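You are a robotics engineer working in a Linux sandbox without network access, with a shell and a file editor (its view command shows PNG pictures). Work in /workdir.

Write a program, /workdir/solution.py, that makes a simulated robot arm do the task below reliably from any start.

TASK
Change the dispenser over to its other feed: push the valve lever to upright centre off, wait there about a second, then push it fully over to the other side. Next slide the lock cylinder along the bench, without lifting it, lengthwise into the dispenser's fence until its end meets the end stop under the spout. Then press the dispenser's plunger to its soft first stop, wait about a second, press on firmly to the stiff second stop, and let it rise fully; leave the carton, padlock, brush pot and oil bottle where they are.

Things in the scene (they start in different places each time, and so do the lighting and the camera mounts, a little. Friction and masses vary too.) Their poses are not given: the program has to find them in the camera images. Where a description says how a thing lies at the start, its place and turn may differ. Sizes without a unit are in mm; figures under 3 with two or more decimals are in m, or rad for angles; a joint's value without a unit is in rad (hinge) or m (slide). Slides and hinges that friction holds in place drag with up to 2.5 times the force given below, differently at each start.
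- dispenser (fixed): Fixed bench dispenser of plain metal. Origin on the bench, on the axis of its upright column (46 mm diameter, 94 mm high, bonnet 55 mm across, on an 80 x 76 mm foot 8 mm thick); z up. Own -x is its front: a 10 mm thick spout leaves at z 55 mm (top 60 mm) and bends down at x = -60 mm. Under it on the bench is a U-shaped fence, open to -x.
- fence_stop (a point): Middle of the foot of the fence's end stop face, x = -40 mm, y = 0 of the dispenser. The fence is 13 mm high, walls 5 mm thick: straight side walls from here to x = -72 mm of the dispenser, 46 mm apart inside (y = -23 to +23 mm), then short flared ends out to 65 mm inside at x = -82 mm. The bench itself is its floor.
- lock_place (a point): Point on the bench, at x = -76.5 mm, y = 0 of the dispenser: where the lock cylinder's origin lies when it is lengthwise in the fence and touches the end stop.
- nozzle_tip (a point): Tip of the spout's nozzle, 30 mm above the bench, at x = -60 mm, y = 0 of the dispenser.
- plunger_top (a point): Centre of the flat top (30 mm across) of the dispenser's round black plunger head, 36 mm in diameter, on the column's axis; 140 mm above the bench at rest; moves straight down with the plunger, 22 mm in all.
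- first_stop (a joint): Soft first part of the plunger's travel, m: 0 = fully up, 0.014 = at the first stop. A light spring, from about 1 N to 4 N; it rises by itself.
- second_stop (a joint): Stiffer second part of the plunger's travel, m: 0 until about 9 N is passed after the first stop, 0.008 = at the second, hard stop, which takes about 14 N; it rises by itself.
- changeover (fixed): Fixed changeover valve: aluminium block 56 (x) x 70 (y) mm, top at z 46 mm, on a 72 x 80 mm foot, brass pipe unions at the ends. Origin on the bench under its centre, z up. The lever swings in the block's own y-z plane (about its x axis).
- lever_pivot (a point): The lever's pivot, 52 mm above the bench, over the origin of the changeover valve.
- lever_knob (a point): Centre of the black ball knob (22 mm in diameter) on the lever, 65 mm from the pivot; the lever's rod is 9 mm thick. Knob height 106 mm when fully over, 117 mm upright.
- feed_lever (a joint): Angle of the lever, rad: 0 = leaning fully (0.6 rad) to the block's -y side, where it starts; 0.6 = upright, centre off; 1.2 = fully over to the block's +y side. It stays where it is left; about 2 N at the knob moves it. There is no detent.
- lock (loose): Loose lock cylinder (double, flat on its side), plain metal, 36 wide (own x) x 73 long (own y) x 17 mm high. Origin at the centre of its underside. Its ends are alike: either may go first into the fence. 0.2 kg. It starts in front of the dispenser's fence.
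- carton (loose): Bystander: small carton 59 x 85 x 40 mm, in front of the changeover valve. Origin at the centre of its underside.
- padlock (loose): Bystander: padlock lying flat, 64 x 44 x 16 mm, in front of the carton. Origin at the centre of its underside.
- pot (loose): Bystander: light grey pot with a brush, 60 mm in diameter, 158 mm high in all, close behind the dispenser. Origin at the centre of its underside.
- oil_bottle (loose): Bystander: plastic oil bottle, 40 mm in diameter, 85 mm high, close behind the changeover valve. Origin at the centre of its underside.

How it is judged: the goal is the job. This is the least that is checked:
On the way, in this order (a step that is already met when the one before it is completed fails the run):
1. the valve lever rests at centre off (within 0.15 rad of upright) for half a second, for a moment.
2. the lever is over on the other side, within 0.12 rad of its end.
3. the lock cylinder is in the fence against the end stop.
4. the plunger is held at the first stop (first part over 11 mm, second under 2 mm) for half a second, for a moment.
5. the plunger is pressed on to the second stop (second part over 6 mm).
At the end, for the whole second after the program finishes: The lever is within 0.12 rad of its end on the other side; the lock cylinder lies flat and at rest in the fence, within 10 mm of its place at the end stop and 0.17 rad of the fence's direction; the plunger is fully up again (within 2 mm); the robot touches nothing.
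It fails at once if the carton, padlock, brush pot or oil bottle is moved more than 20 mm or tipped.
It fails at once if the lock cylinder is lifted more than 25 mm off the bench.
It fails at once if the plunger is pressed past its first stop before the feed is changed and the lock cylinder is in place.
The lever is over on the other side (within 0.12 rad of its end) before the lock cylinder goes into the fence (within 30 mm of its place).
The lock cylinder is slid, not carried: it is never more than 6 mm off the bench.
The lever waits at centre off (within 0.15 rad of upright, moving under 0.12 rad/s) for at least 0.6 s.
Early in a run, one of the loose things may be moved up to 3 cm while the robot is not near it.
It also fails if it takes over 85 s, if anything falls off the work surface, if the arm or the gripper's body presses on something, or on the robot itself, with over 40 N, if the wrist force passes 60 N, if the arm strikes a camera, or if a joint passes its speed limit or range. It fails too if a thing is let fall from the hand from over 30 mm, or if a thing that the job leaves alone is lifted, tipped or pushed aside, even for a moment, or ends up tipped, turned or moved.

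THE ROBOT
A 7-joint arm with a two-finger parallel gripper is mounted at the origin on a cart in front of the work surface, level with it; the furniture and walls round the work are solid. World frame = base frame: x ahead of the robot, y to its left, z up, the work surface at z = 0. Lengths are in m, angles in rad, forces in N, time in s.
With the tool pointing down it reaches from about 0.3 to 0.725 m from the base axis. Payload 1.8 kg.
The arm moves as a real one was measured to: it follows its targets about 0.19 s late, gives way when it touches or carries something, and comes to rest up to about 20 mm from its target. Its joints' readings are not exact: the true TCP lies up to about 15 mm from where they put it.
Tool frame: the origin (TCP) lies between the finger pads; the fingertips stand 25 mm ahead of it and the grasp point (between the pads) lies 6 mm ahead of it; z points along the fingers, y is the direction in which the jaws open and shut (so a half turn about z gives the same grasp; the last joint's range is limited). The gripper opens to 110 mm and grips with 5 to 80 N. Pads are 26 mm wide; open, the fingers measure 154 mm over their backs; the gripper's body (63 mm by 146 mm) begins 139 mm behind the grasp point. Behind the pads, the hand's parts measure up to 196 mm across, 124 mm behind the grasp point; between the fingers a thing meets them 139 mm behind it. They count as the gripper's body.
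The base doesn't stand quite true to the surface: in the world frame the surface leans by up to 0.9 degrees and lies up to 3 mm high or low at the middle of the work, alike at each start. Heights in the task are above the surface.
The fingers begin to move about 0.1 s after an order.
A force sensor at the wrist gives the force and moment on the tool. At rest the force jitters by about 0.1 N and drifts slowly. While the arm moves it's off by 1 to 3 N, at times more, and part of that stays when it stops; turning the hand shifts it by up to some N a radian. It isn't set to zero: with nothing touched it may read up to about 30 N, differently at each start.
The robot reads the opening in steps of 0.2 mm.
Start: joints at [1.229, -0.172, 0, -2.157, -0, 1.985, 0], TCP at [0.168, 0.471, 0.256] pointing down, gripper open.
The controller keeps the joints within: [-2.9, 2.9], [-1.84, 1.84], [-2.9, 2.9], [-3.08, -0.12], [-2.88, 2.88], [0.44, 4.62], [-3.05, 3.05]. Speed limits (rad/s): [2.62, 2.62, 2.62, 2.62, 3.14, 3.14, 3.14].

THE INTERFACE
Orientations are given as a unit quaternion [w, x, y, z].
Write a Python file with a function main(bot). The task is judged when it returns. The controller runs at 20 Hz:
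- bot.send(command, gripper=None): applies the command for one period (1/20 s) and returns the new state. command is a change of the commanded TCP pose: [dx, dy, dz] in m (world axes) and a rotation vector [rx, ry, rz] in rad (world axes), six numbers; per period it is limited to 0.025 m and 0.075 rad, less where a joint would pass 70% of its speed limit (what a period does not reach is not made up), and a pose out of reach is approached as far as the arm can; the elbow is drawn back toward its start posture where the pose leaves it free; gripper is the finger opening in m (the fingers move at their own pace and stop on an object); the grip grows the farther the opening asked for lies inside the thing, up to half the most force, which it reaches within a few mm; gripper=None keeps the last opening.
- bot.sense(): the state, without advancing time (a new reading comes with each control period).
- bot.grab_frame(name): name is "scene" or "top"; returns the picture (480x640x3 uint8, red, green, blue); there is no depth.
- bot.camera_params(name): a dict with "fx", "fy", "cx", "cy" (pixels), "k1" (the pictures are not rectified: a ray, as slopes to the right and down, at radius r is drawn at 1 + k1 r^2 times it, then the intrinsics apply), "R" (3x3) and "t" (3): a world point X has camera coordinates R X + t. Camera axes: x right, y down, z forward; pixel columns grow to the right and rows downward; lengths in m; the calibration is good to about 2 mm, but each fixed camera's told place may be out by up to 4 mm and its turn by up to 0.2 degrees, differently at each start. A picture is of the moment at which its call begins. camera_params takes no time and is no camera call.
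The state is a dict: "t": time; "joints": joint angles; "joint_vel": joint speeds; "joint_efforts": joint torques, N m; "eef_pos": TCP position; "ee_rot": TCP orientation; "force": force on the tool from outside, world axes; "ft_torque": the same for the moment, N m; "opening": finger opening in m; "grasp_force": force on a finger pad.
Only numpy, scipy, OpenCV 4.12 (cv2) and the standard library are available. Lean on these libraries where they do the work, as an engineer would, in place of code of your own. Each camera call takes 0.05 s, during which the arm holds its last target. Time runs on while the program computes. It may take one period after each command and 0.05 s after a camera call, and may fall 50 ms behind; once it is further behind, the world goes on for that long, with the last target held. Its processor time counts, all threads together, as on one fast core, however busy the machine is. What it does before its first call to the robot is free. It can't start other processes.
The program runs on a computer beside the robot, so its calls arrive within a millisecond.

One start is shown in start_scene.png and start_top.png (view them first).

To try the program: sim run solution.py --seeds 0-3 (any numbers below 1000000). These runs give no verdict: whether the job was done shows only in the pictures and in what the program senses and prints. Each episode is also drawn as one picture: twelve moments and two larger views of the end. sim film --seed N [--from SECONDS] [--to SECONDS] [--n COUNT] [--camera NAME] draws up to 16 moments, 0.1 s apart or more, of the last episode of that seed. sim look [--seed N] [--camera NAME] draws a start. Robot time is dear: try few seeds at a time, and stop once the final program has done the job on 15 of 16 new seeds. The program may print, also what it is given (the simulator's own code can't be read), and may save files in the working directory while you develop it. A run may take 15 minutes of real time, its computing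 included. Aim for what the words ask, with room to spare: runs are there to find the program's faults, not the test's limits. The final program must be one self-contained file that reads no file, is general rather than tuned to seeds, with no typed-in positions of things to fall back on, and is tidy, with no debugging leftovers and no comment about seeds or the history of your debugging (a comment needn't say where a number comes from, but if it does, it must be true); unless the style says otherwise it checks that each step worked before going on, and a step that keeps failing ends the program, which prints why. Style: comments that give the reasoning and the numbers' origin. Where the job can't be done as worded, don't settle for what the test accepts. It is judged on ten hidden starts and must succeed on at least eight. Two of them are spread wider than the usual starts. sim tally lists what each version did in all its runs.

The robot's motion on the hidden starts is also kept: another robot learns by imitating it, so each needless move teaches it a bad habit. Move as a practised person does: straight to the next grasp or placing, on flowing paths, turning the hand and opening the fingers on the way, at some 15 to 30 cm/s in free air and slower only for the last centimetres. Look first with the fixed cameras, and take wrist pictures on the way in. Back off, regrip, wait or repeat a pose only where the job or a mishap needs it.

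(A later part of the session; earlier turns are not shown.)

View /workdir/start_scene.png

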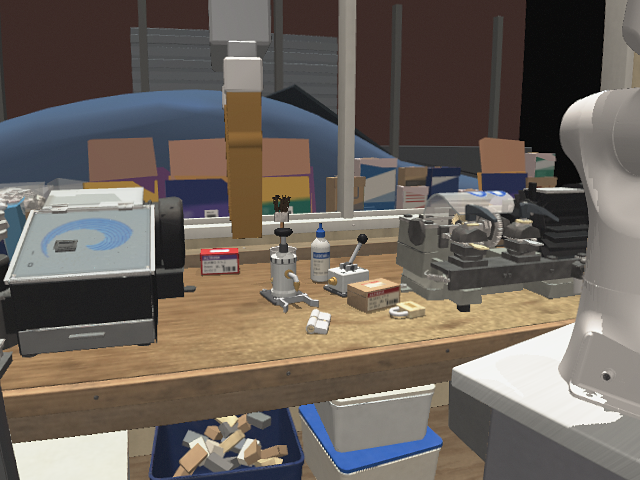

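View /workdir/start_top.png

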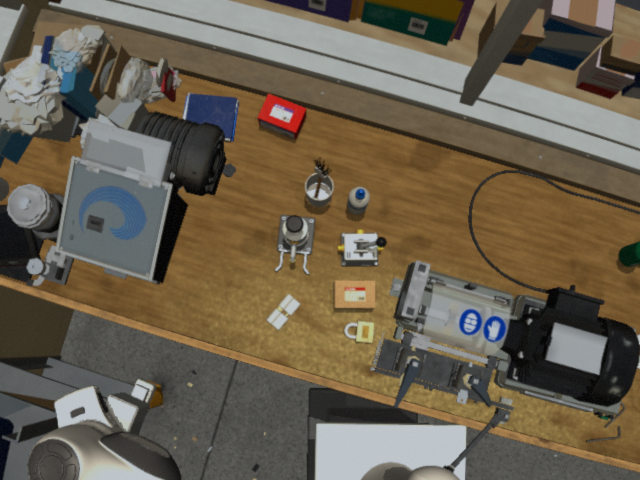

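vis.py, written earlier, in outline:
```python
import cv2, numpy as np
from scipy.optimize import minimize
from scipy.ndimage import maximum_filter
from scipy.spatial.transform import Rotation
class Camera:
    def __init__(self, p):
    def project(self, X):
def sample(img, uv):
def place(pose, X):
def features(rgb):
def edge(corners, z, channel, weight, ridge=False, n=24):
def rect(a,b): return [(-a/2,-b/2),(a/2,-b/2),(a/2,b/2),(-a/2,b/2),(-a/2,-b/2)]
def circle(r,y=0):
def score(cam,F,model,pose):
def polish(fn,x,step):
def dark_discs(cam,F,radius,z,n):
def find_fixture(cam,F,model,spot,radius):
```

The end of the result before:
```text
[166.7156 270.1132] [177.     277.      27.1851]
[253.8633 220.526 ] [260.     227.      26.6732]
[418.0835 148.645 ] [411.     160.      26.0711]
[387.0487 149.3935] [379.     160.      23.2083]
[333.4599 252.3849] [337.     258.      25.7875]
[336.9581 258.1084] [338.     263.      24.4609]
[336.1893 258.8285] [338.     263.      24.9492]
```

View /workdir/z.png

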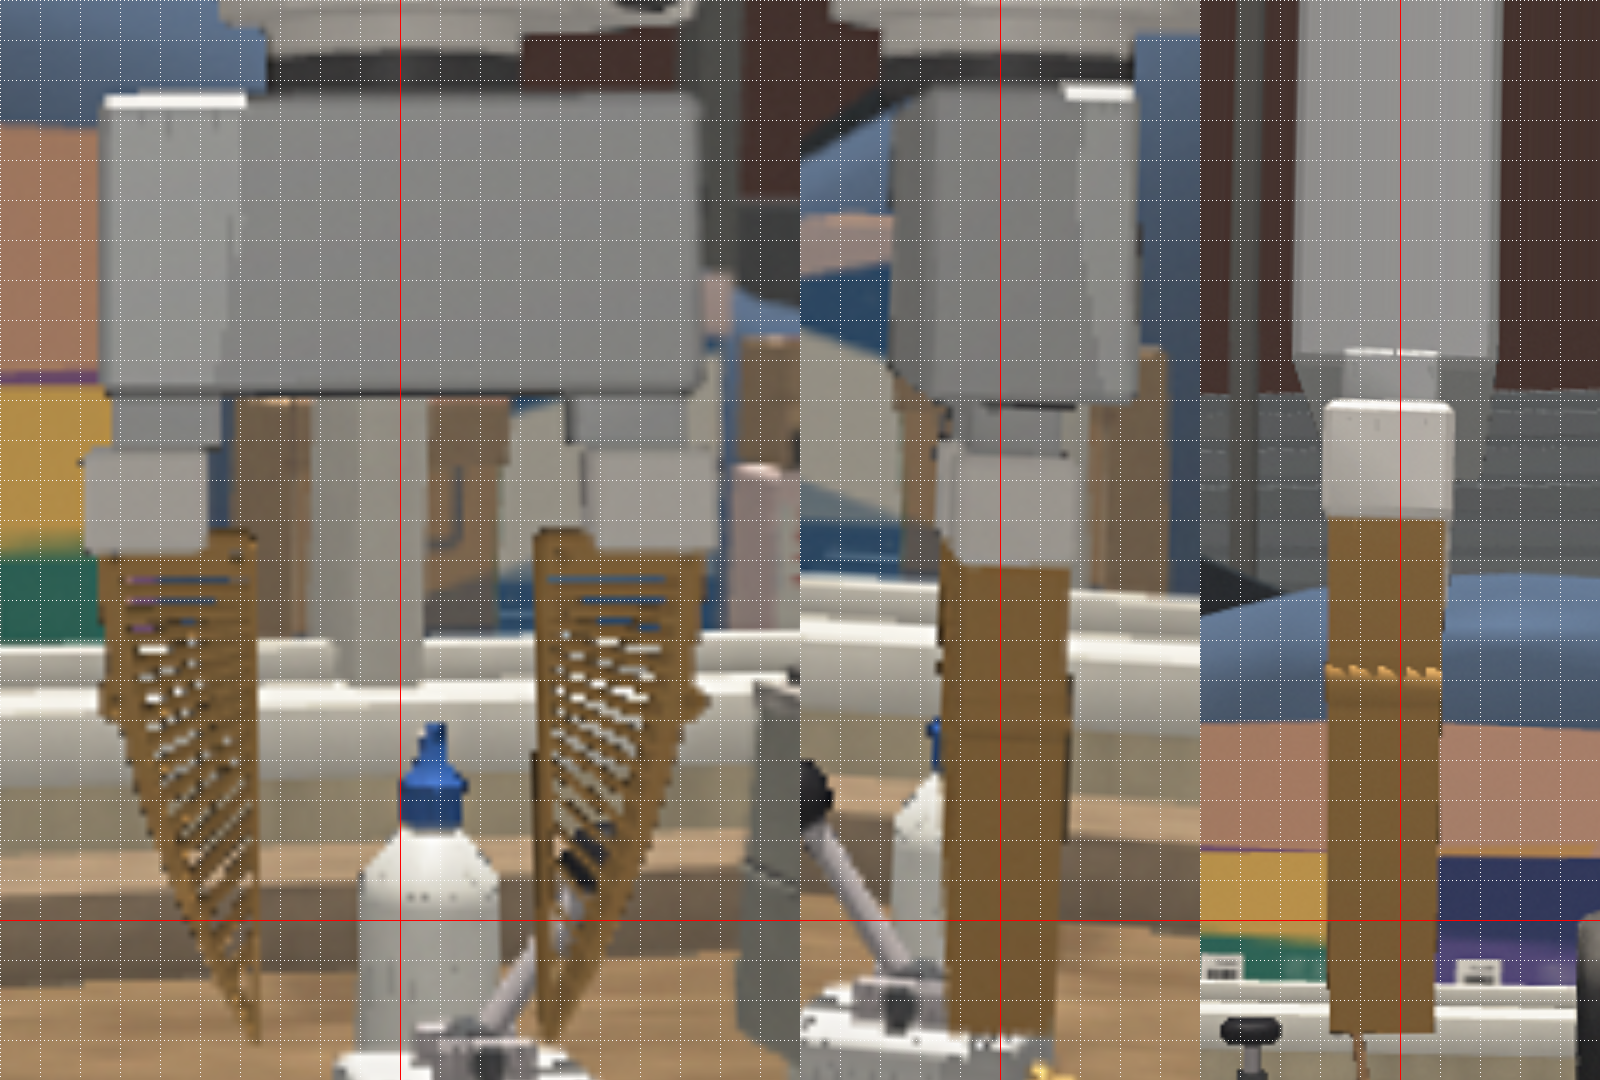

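```bash
cd /workdir; cat >> vis.py <<'E'

def box(x,ys,zs): return np.array([(a,b,c) for a in(-x,x) for b in ys for c in zs],float)
def hand_solids(opening,d=None):
    if d is None: d=DIMS
    h=opening/MM/2
    prof=[(0,25),(0,-93),(d[0],25),(d[1],0),(d[2],-22),(d[3],-48),(d[4],-93)]
    finger=np.array([(x,h+y,z) for x in(-d[5],d[5]) for y,z in prof],float)
    holder=box(d[6],(h+d[7],h+d[8]),(-93,d[9]))
    flip=np.array([1,-1,1])
    return [s*MM for s in (finger,finger*flip,holder,holder*flip,box(d[10],(-d[11],d[11]),(d[12],d[13])))]
DIMS=np.array([2,15,24,33,40,13,15,12,43,-118,25,73,-133,-206.])
def outline(cam,solids,gap=3.,idx=False):
    hulls=[]
    for k,V in enumerate(solids):
        uv=cam.project(V); i=cv2.convexHull(uv.astype('f4'),returnPoints=False)[:,0]; j=np.roll(i,-1)
        t=uv[j]-uv[i]; L=np.linalg.norm(t,axis=1); n=np.c_[t[:,1],-t[:,0]]/np.maximum(L,1e-9)[:,None]
        hulls.append((V,uv,i,j,L,n))
    P=[];N=[];I=[]
    for k,(V,uv,i,j,L,n) in enumerate(hulls):
        s=np.arange(gap/2,L.sum(),gap); e=np.searchsorted(np.cumsum(L),s); f=(s-(np.cumsum(L)-L)[e])/L[e]
        X=V[i[e]]+(V[j[e]]-V[i[e]])*f[:,None]; q=cam.project(X)+2*n[e]; keep=np.ones(len(s),bool)
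        for m,(_,uv2,i2,_,_,n2) in enumerate(hulls):
            if m!=k: keep&=(q@n2.T-(uv2[i2]*n2).sum(1)).max(1)>0
        P.append(X[keep]);N.append(n[e][keep]);I.append(np.c_[np.full(len(s),k),i[e],j[e],f][keep])
    return (np.vstack(P),np.vstack(N))+((np.vstack(I),) if idx else ())
def contrast(img,uv,N):
    a=sample(img,uv+.7*N)-sample(img,uv-.7*N)
    return np.sqrt((a*a).sum(-1))
def match(img,uv,N,reach):
    g=np.arange(-reach,reach+1.); sh=np.stack(np.meshgrid(g,g),-1).reshape(-1,1,2)
    S=np.minimum(contrast(img,uv+sh,N),30).mean(1)/30
    sh=sh[S.argmax(),0]
    o=np.arange(-2,2.01,.25)
    C=contrast(img,uv+sh+o[:,None,None]*N,N)
    w=np.maximum(C-.6*C.max(0),0)+1e-9
    d=(w*o[:,None]).sum(0)/w.sum(0)
    ok=(C.max(0)>15)&(abs(o[C.argmax(0)])<2)
    return N@sh+d,ok,S.max()
E
cat > t3.py <<'E'
from u import *; from vis import *
from scipy.optimize import least_squares
np.set_printoptions(precision=2,suppress=True,linewidth=200)
cams,log,pics=pickle.load(open('p2_913.pkl','rb'))
sc=[(s,im) for n,s,im in pics if n=='scene'][1:]; tp=[(s,im) for n,s,im in pics if n=='top'][1:8]
cam=Camera(cams['scene']); top=Camera(cams['top'])
Rof=lambda s:Rotation.from_quat(s['ee_rot'],scalar_first=True)
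d=DIMS.copy(); cap=np.array([-390.,42]); tw=np.zeros(6)
def W(s,X,tw): return Rotation.from_rotvec(tw[3:]*MM).apply(Rof(s).apply(X))+s['eef_pos']+tw[:3]*MM
a=np.linspace(0,2*np.pi,60,endpoint=False); U=np.c_[np.cos(a),np.sin(a)]
capX=lambda c:np.c_[U*c[1],0*a+c[0]]*MM
for it in range(4):
    O=[];T=[];V=[]
    for s,im in sc:
        P,N,I=outline(cam,[W(s,v,tw) for v in hand_solids(s['opening'],d)],idx=True); uv=cam.project(P)
        r,ok,q=match(im.astype('f4'),uv,N,8); O.append((s,I[ok],N[ok],(uv*N).sum(1)[ok]+r[ok]))
        big=cv2.resize(im,None,fx=3,fy=3,interpolation=cv2.INTER_CUBIC)
        for u in uv: cv2.circle(big,tuple((u*3+1).round().astype(int)),1,(255,0,0),-1)
        c=(uv.mean(0)*3).astype(int); V.append(cv2.copyMakeBorder(big,250,250,250,250,0)[c[1]:c[1]+500,c[0]+50:c[0]+450])
    for s,im in tp:
        uv=top.project(W(s,capX(cap),tw)); N=uv-uv.mean(0); N/=np.linalg.norm(N,axis=1)[:,None]
        r,ok,q=match(im.astype('f4'),uv,N,8); T.append((s,ok,N[ok],(uv*N).sum(1)[ok]+r[ok]))
        big=cv2.resize(im,None,fx=4,fy=4,interpolation=cv2.INTER_CUBIC)
        for u in uv: cv2.circle(big,tuple((u*4+1.5).round().astype(int)),1,(255,0,0),-1)
        c=(uv.mean(0)*4).astype(int); V.append(cv2.copyMakeBorder(big,250,250,250,250,0)[c[1]:c[1]+500,c[0]+50:c[0]+450])
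    def res(x,parts=False):
        R=[]
        for s,I,N,m in O:
            S=hand_solids(s['opening'],x[:14]); X=np.array([S[int(k)][int(i)]*(1-f)+S[int(k)][int(j)]*f for k,i,j,f in I])
            R.append((cam.project(W(s,X,x[16:]))*N).sum(1)-m)
        for s,ok,N,m in T: R.append((top.project(W(s,capX(x[14:16])[ok],x[16:]))*N).sum(1)-m)
        if parts: return R
        return np.concatenate(R+[(x[:14]-DIMS)*.3,x[16:]*.1])
    x=least_squares(res,np.r_[d,cap,tw],loss='soft_l1',f_scale=.5).x; d,cap,tw=x[:14],x[14:16],x[16:]
    print(d,cap,tw)
for r,o in zip(res(x,True),O+T): print(len(r),np.median(abs(r)).round(2),np.linalg.lstsq(o[2],r,rcond=None)[0])
V.append(V[0]*0)
save('z.png',np.vstack([np.hstack(V[k*4:k*4+4]) for k in range(4)]))
E
python3 t3.py
```

View /workdir/z.png

```text
[   1.58   14.95   24.59   33.56   40.28   13.61   14.62   12.75   42.01 -120.16   24.63   72.37 -135.34 -207.5 ] [-356.49   43.14] [ -1.25   2.3   -2.36   8.98   5.85 -11.22]
[   0.86   15.13   24.1    33.71   39.93   13.79   14.13   13.48   41.8  -121.28   24.24   72.15 -136.33 -208.27] [-355.3    43.04] [ -1.67   2.63  -3.09   7.91   4.93 -16.12]
[   0.77   15.23   24.02   33.84   40.08   13.84   13.88   13.52   42.01 -121.21   24.27   72.12 -136.39 -208.15] [-358.13   42.66] [ -1.55   2.56  -2.94   8.15   4.87 -16.52]
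[   0.71   15.14   24.03   33.85   40.03   13.8    13.88   13.5    41.93 -121.23   24.21   72.09 -136.44 -208.2 ] [-358.98   42.37] [ -1.8    2.62  -3.01   7.06   4.77 -16.48]
228 0.46 [-0.42 -0.05]
184 0.38 [0.63 0.15]
142 1.23 [1.79 0.23]
151 1.17 [1.73 0.25]
216 0.4 [-0.04 -0.25]
120 0.44 [-0.23  0.18]
157 0.55 [-0.27  0.31]
143 0.54 [-0.15 -1.  ]
37 0.61 [-0.74  0.67]
29 0.46 [-0.12  0.23]
31 1.5 [-2.3   2.33]
32 1.95 [-2.1   1.84]
46 1.1 [ 0.45 -1.96]
37 1.02 [ 0.02 -1.78]
39 0.99 [-0.08 -1.87]
```

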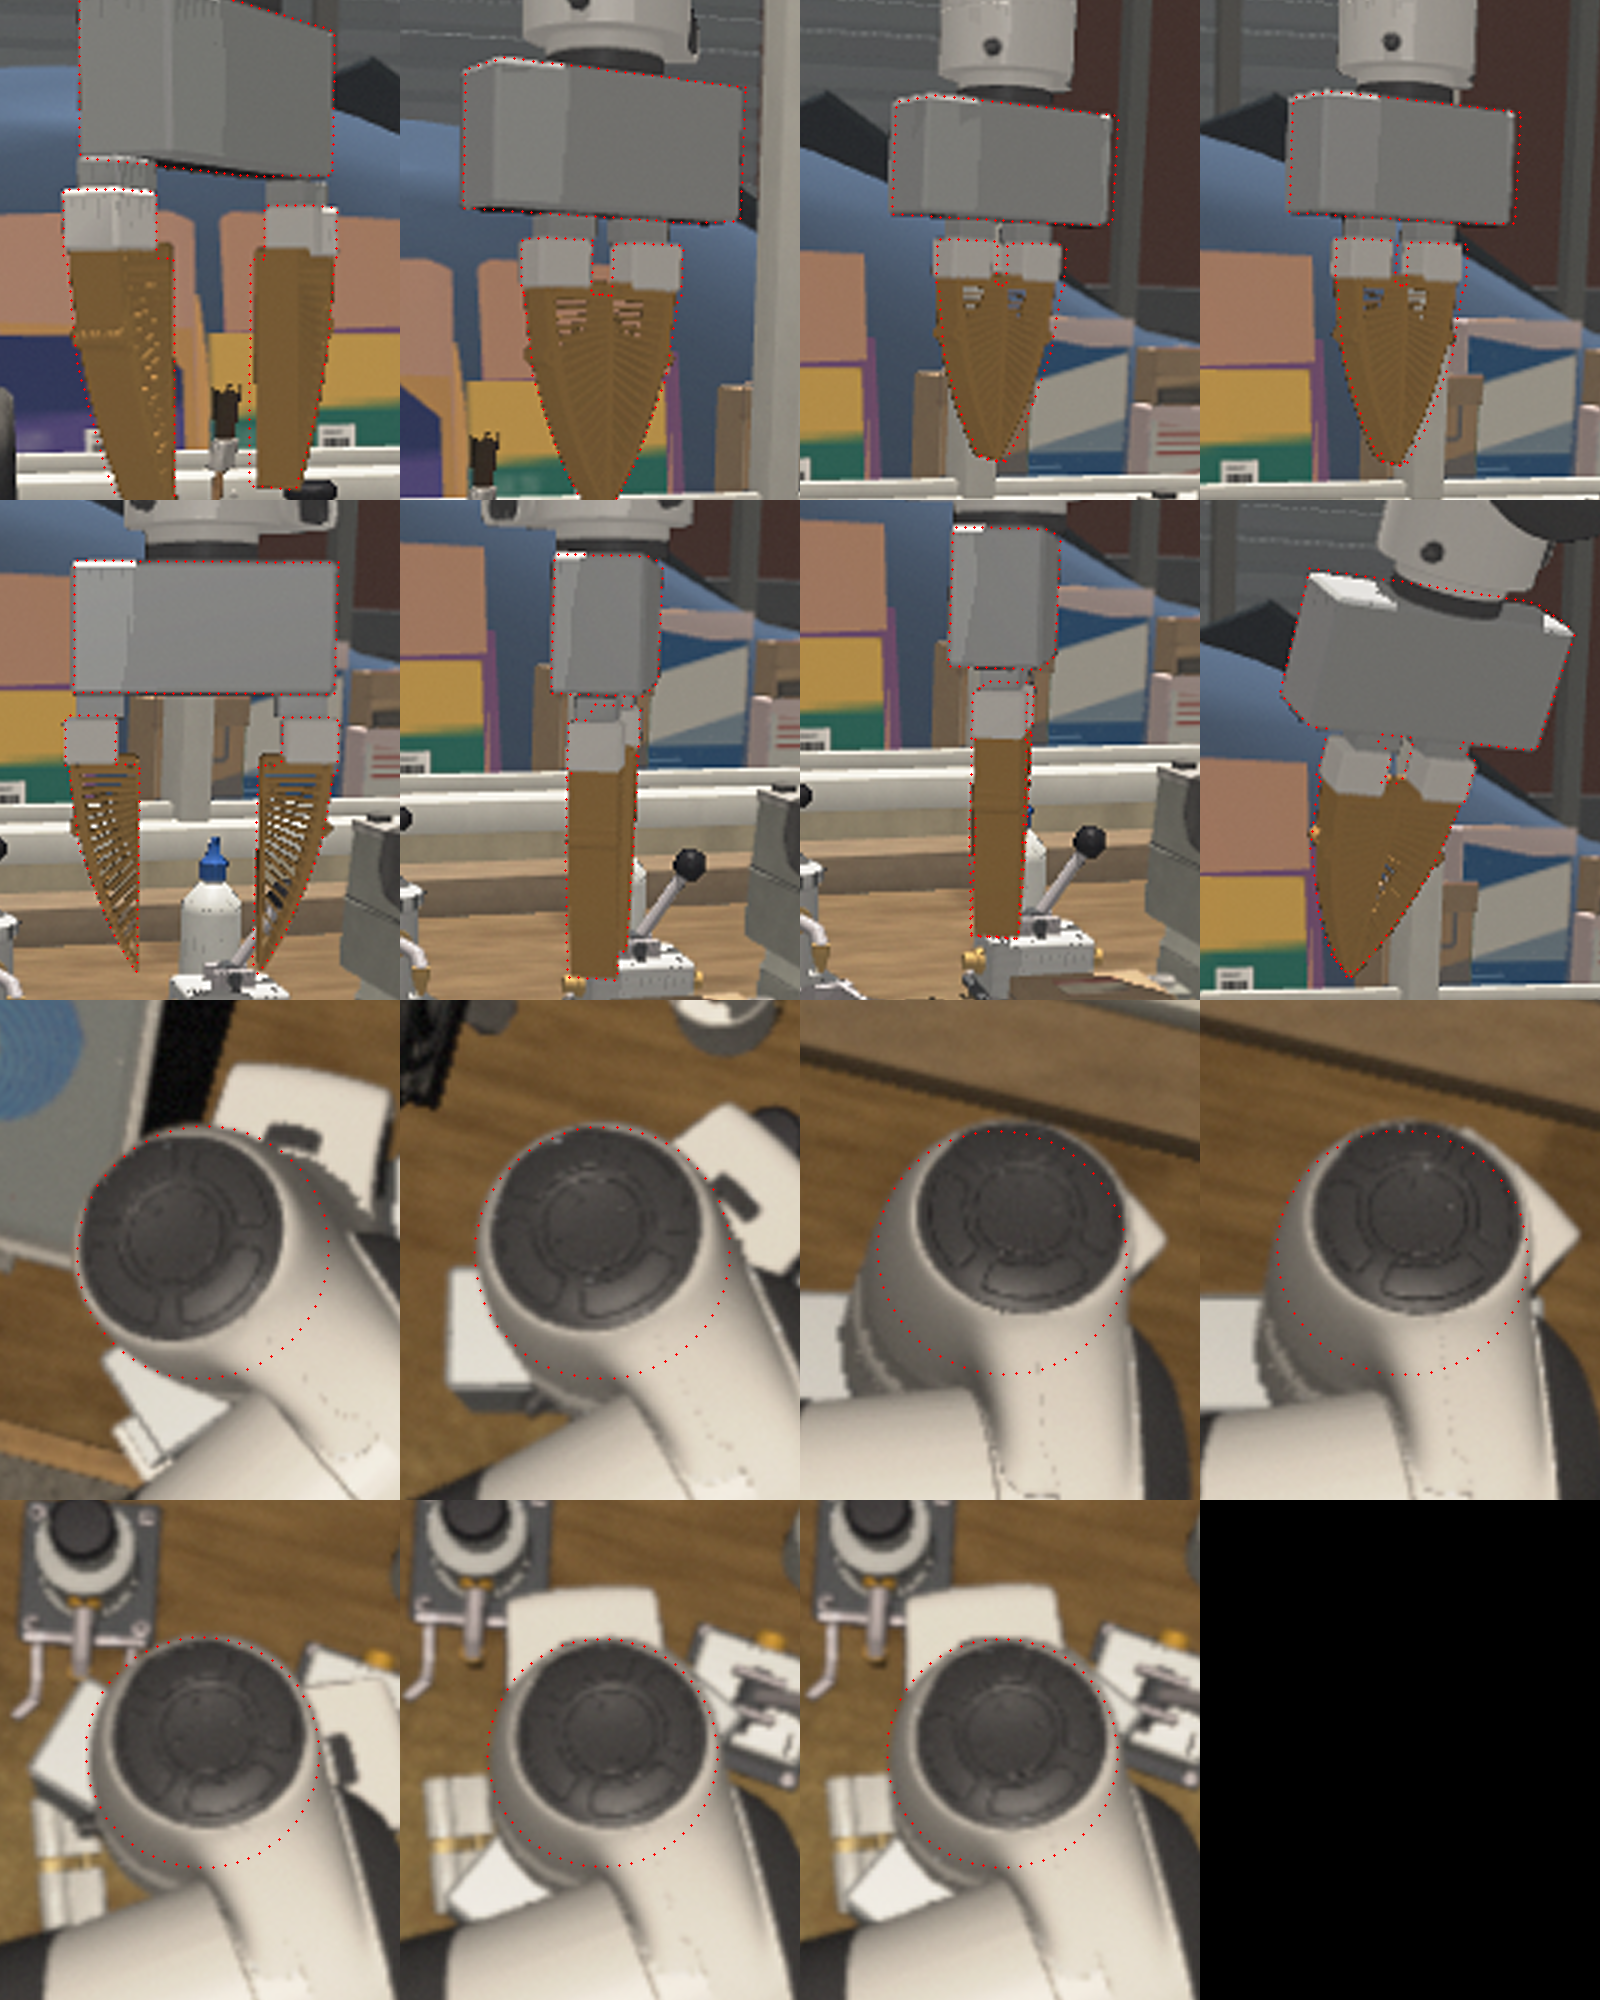

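```bash
cd /workdir; sed -i 's/cap=np.array(\[-390.,42\])/cap=np.array([-385.,34])/' t3.py; python3 t3.py; python3 -c "
import pickle,numpy as np
cams,log,pics=pickle.load(open('p2_913.pkl','rb'))
for n,s,im in pics[::2]: print(s['joints'].round(3),s['eef_pos'].round(3))"
```

View /workdir/z.png

```text
[   1.59   14.94   24.59   33.54   40.26   13.61   14.56   12.72   42.02 -120.16   24.6    72.41 -135.34 -207.47] [-397.83   33.39] [ -1.26   2.39  -2.35  10.24   6.3  -12.23]
[   0.95   15.22   24.14   33.68   40.04   13.77   14.03   13.45   41.89 -121.3    24.18   72.32 -136.41 -208.36] [-398.21   33.34] [ -1.16   2.45  -3.15  10.32   5.91 -18.38]
[   0.83   15.04   24.06   33.82   40.04   13.82   13.82   13.4    42.01 -121.26   24.22   72.26 -136.48 -208.3 ] [-398.56   33.35] [ -1.16   2.44  -3.08  10.3    5.89 -18.33]
[   0.76   15.1    24.08   33.88   40.01   13.81   13.78   13.32   42.07 -121.27   24.19   72.28 -136.49 -208.31] [-398.58   33.37] [ -1.14   2.4   -3.07  10.21   5.86 -18.66]
228 0.45 [-0.31 -0.04]
183 0.43 [0.69 0.19]
142 1.16 [1.78 0.26]
155 1.1 [1.73 0.31]
214 0.41 [-0.06 -0.29]
122 0.49 [-0.25  0.12]
155 0.52 [-0.33  0.22]
141 0.55 [-0.16 -0.97]
57 0.49 [-0.01 -0.56]
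57 0.35 [ 0.11 -0.16]
57 0.43 [0.05 0.39]
60 0.57 [ 0.04 -0.08]
60 0.4 [-0.36 -0.41]
57 0.45 [-0.5   0.05]
55 0.35 [-0.51 -0.03]
[ 1.229 -0.171 -0.    -2.159  0.     1.985  0.   ] [0.167 0.47  0.255]
[ 0.886 -0.024 -0.154 -2.139 -0.008  2.105  0.128] [0.396 0.354 0.198]
[ 0.649 -0.07  -0.139 -2.175 -0.008  2.105  0.508] [0.455 0.254 0.206]
[ 0.281  0.007 -0.187 -2.085 -0.01   2.105  0.11 ] [0.549 0.049 0.207]
[ 0.234  0.02  -0.071 -2.068 -0.01   2.105  0.157] [0.55  0.088 0.207]
[ 0.277 -0.143  0.065 -2.507 -0.008  2.34   0.885] [0.421 0.145 0.116]
[ 0.387 -0.129 -0.045 -2.539 -0.008  2.397 -0.534] [0.417 0.149 0.102]
[ 0.385 -0.133 -0.04  -2.538 -0.008  2.397 -0.535] [0.418 0.15  0.104]
[ 0.141 -0.369  0.206 -2.621 -0.153  2.655  0.566] [0.499 0.151 0.215]
```

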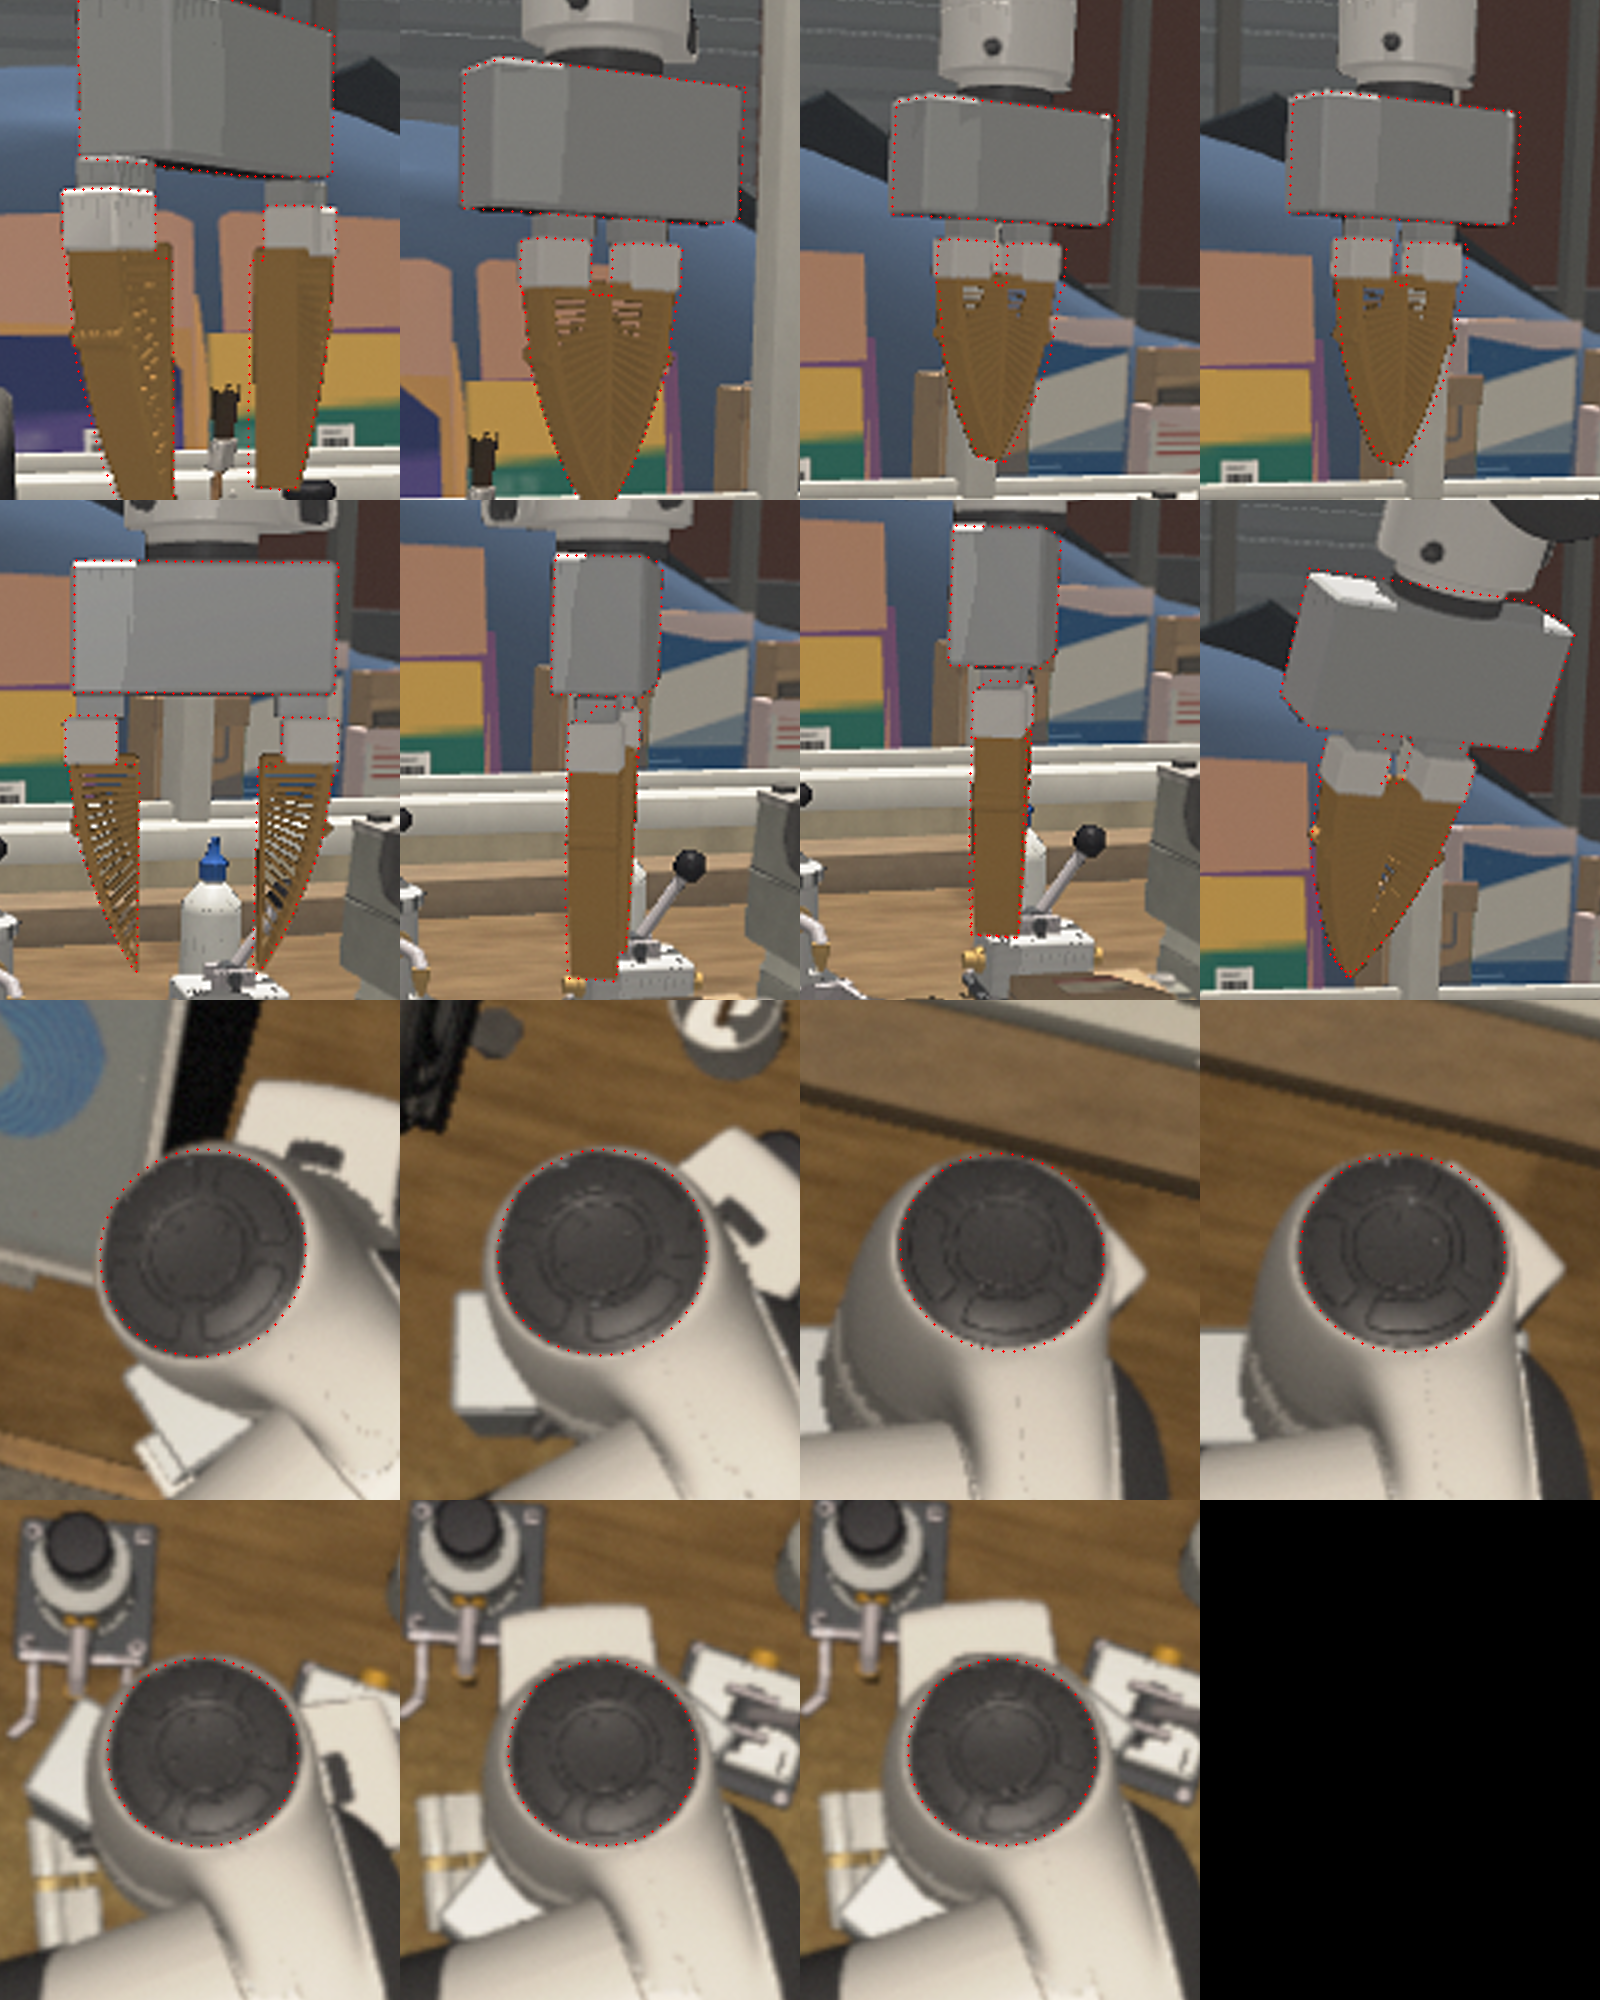

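```bash
cd /workdir; cat > t4.py <<'E'
from u import *; from vis import *
d=load(3); res=pickle.load(open('res.pkl','rb'))
out=[]
top=Camera(d['top'][0]); sc=Camera(d['scene'][0])
z=.14
x,y=np.meshgrid(np.arange(.62,.32,-.0003),np.arange(.1,-.14,-.0003),indexing='ij')
o=sample(d['top'][1][0],top.project(np.stack([x,y,0*x+z],-1)))
px=lambda p:(int((.1-p[1])/.0003),int((.62-p[0])/.0003))
for a in np.arange(.35,.61,.05):
  for b in np.arange(-.1,.1,.05): cv2.circle(o,px((a,b)),3,(0,255,0),-1)
for i in res:
    k=place(res[i][1],np.array([[0,KY*MM,0]]))[0]; cv2.circle(o,px(k),36,(255,0,0),1)
    if k[1]<.1: cv2.polylines(o,[np.array([px(p) for p in place(res[i][1],np.array([(-28,-54,0),(28,-54,0),(28,-81,0),(-28,-81,0)])*MM)])],True,(255,255,0),1)
big=cv2.resize(d['scene'][1][0],None,fx=6,fy=6,interpolation=cv2.INTER_CUBIC)
for p in((.48,-.03),(.40,-.005)):
  for z in np.arange(0,.2,.02): cv2.circle(big,tuple((sc.project(np.r_[p,z])*6+2.5).astype(int)),3,(255,0,0),-1)
save('z.png',np.hstack([o[:1000],big[1000:2000,2100:3000]]))
E
python3 t4.py
```

View /workdir/z.png

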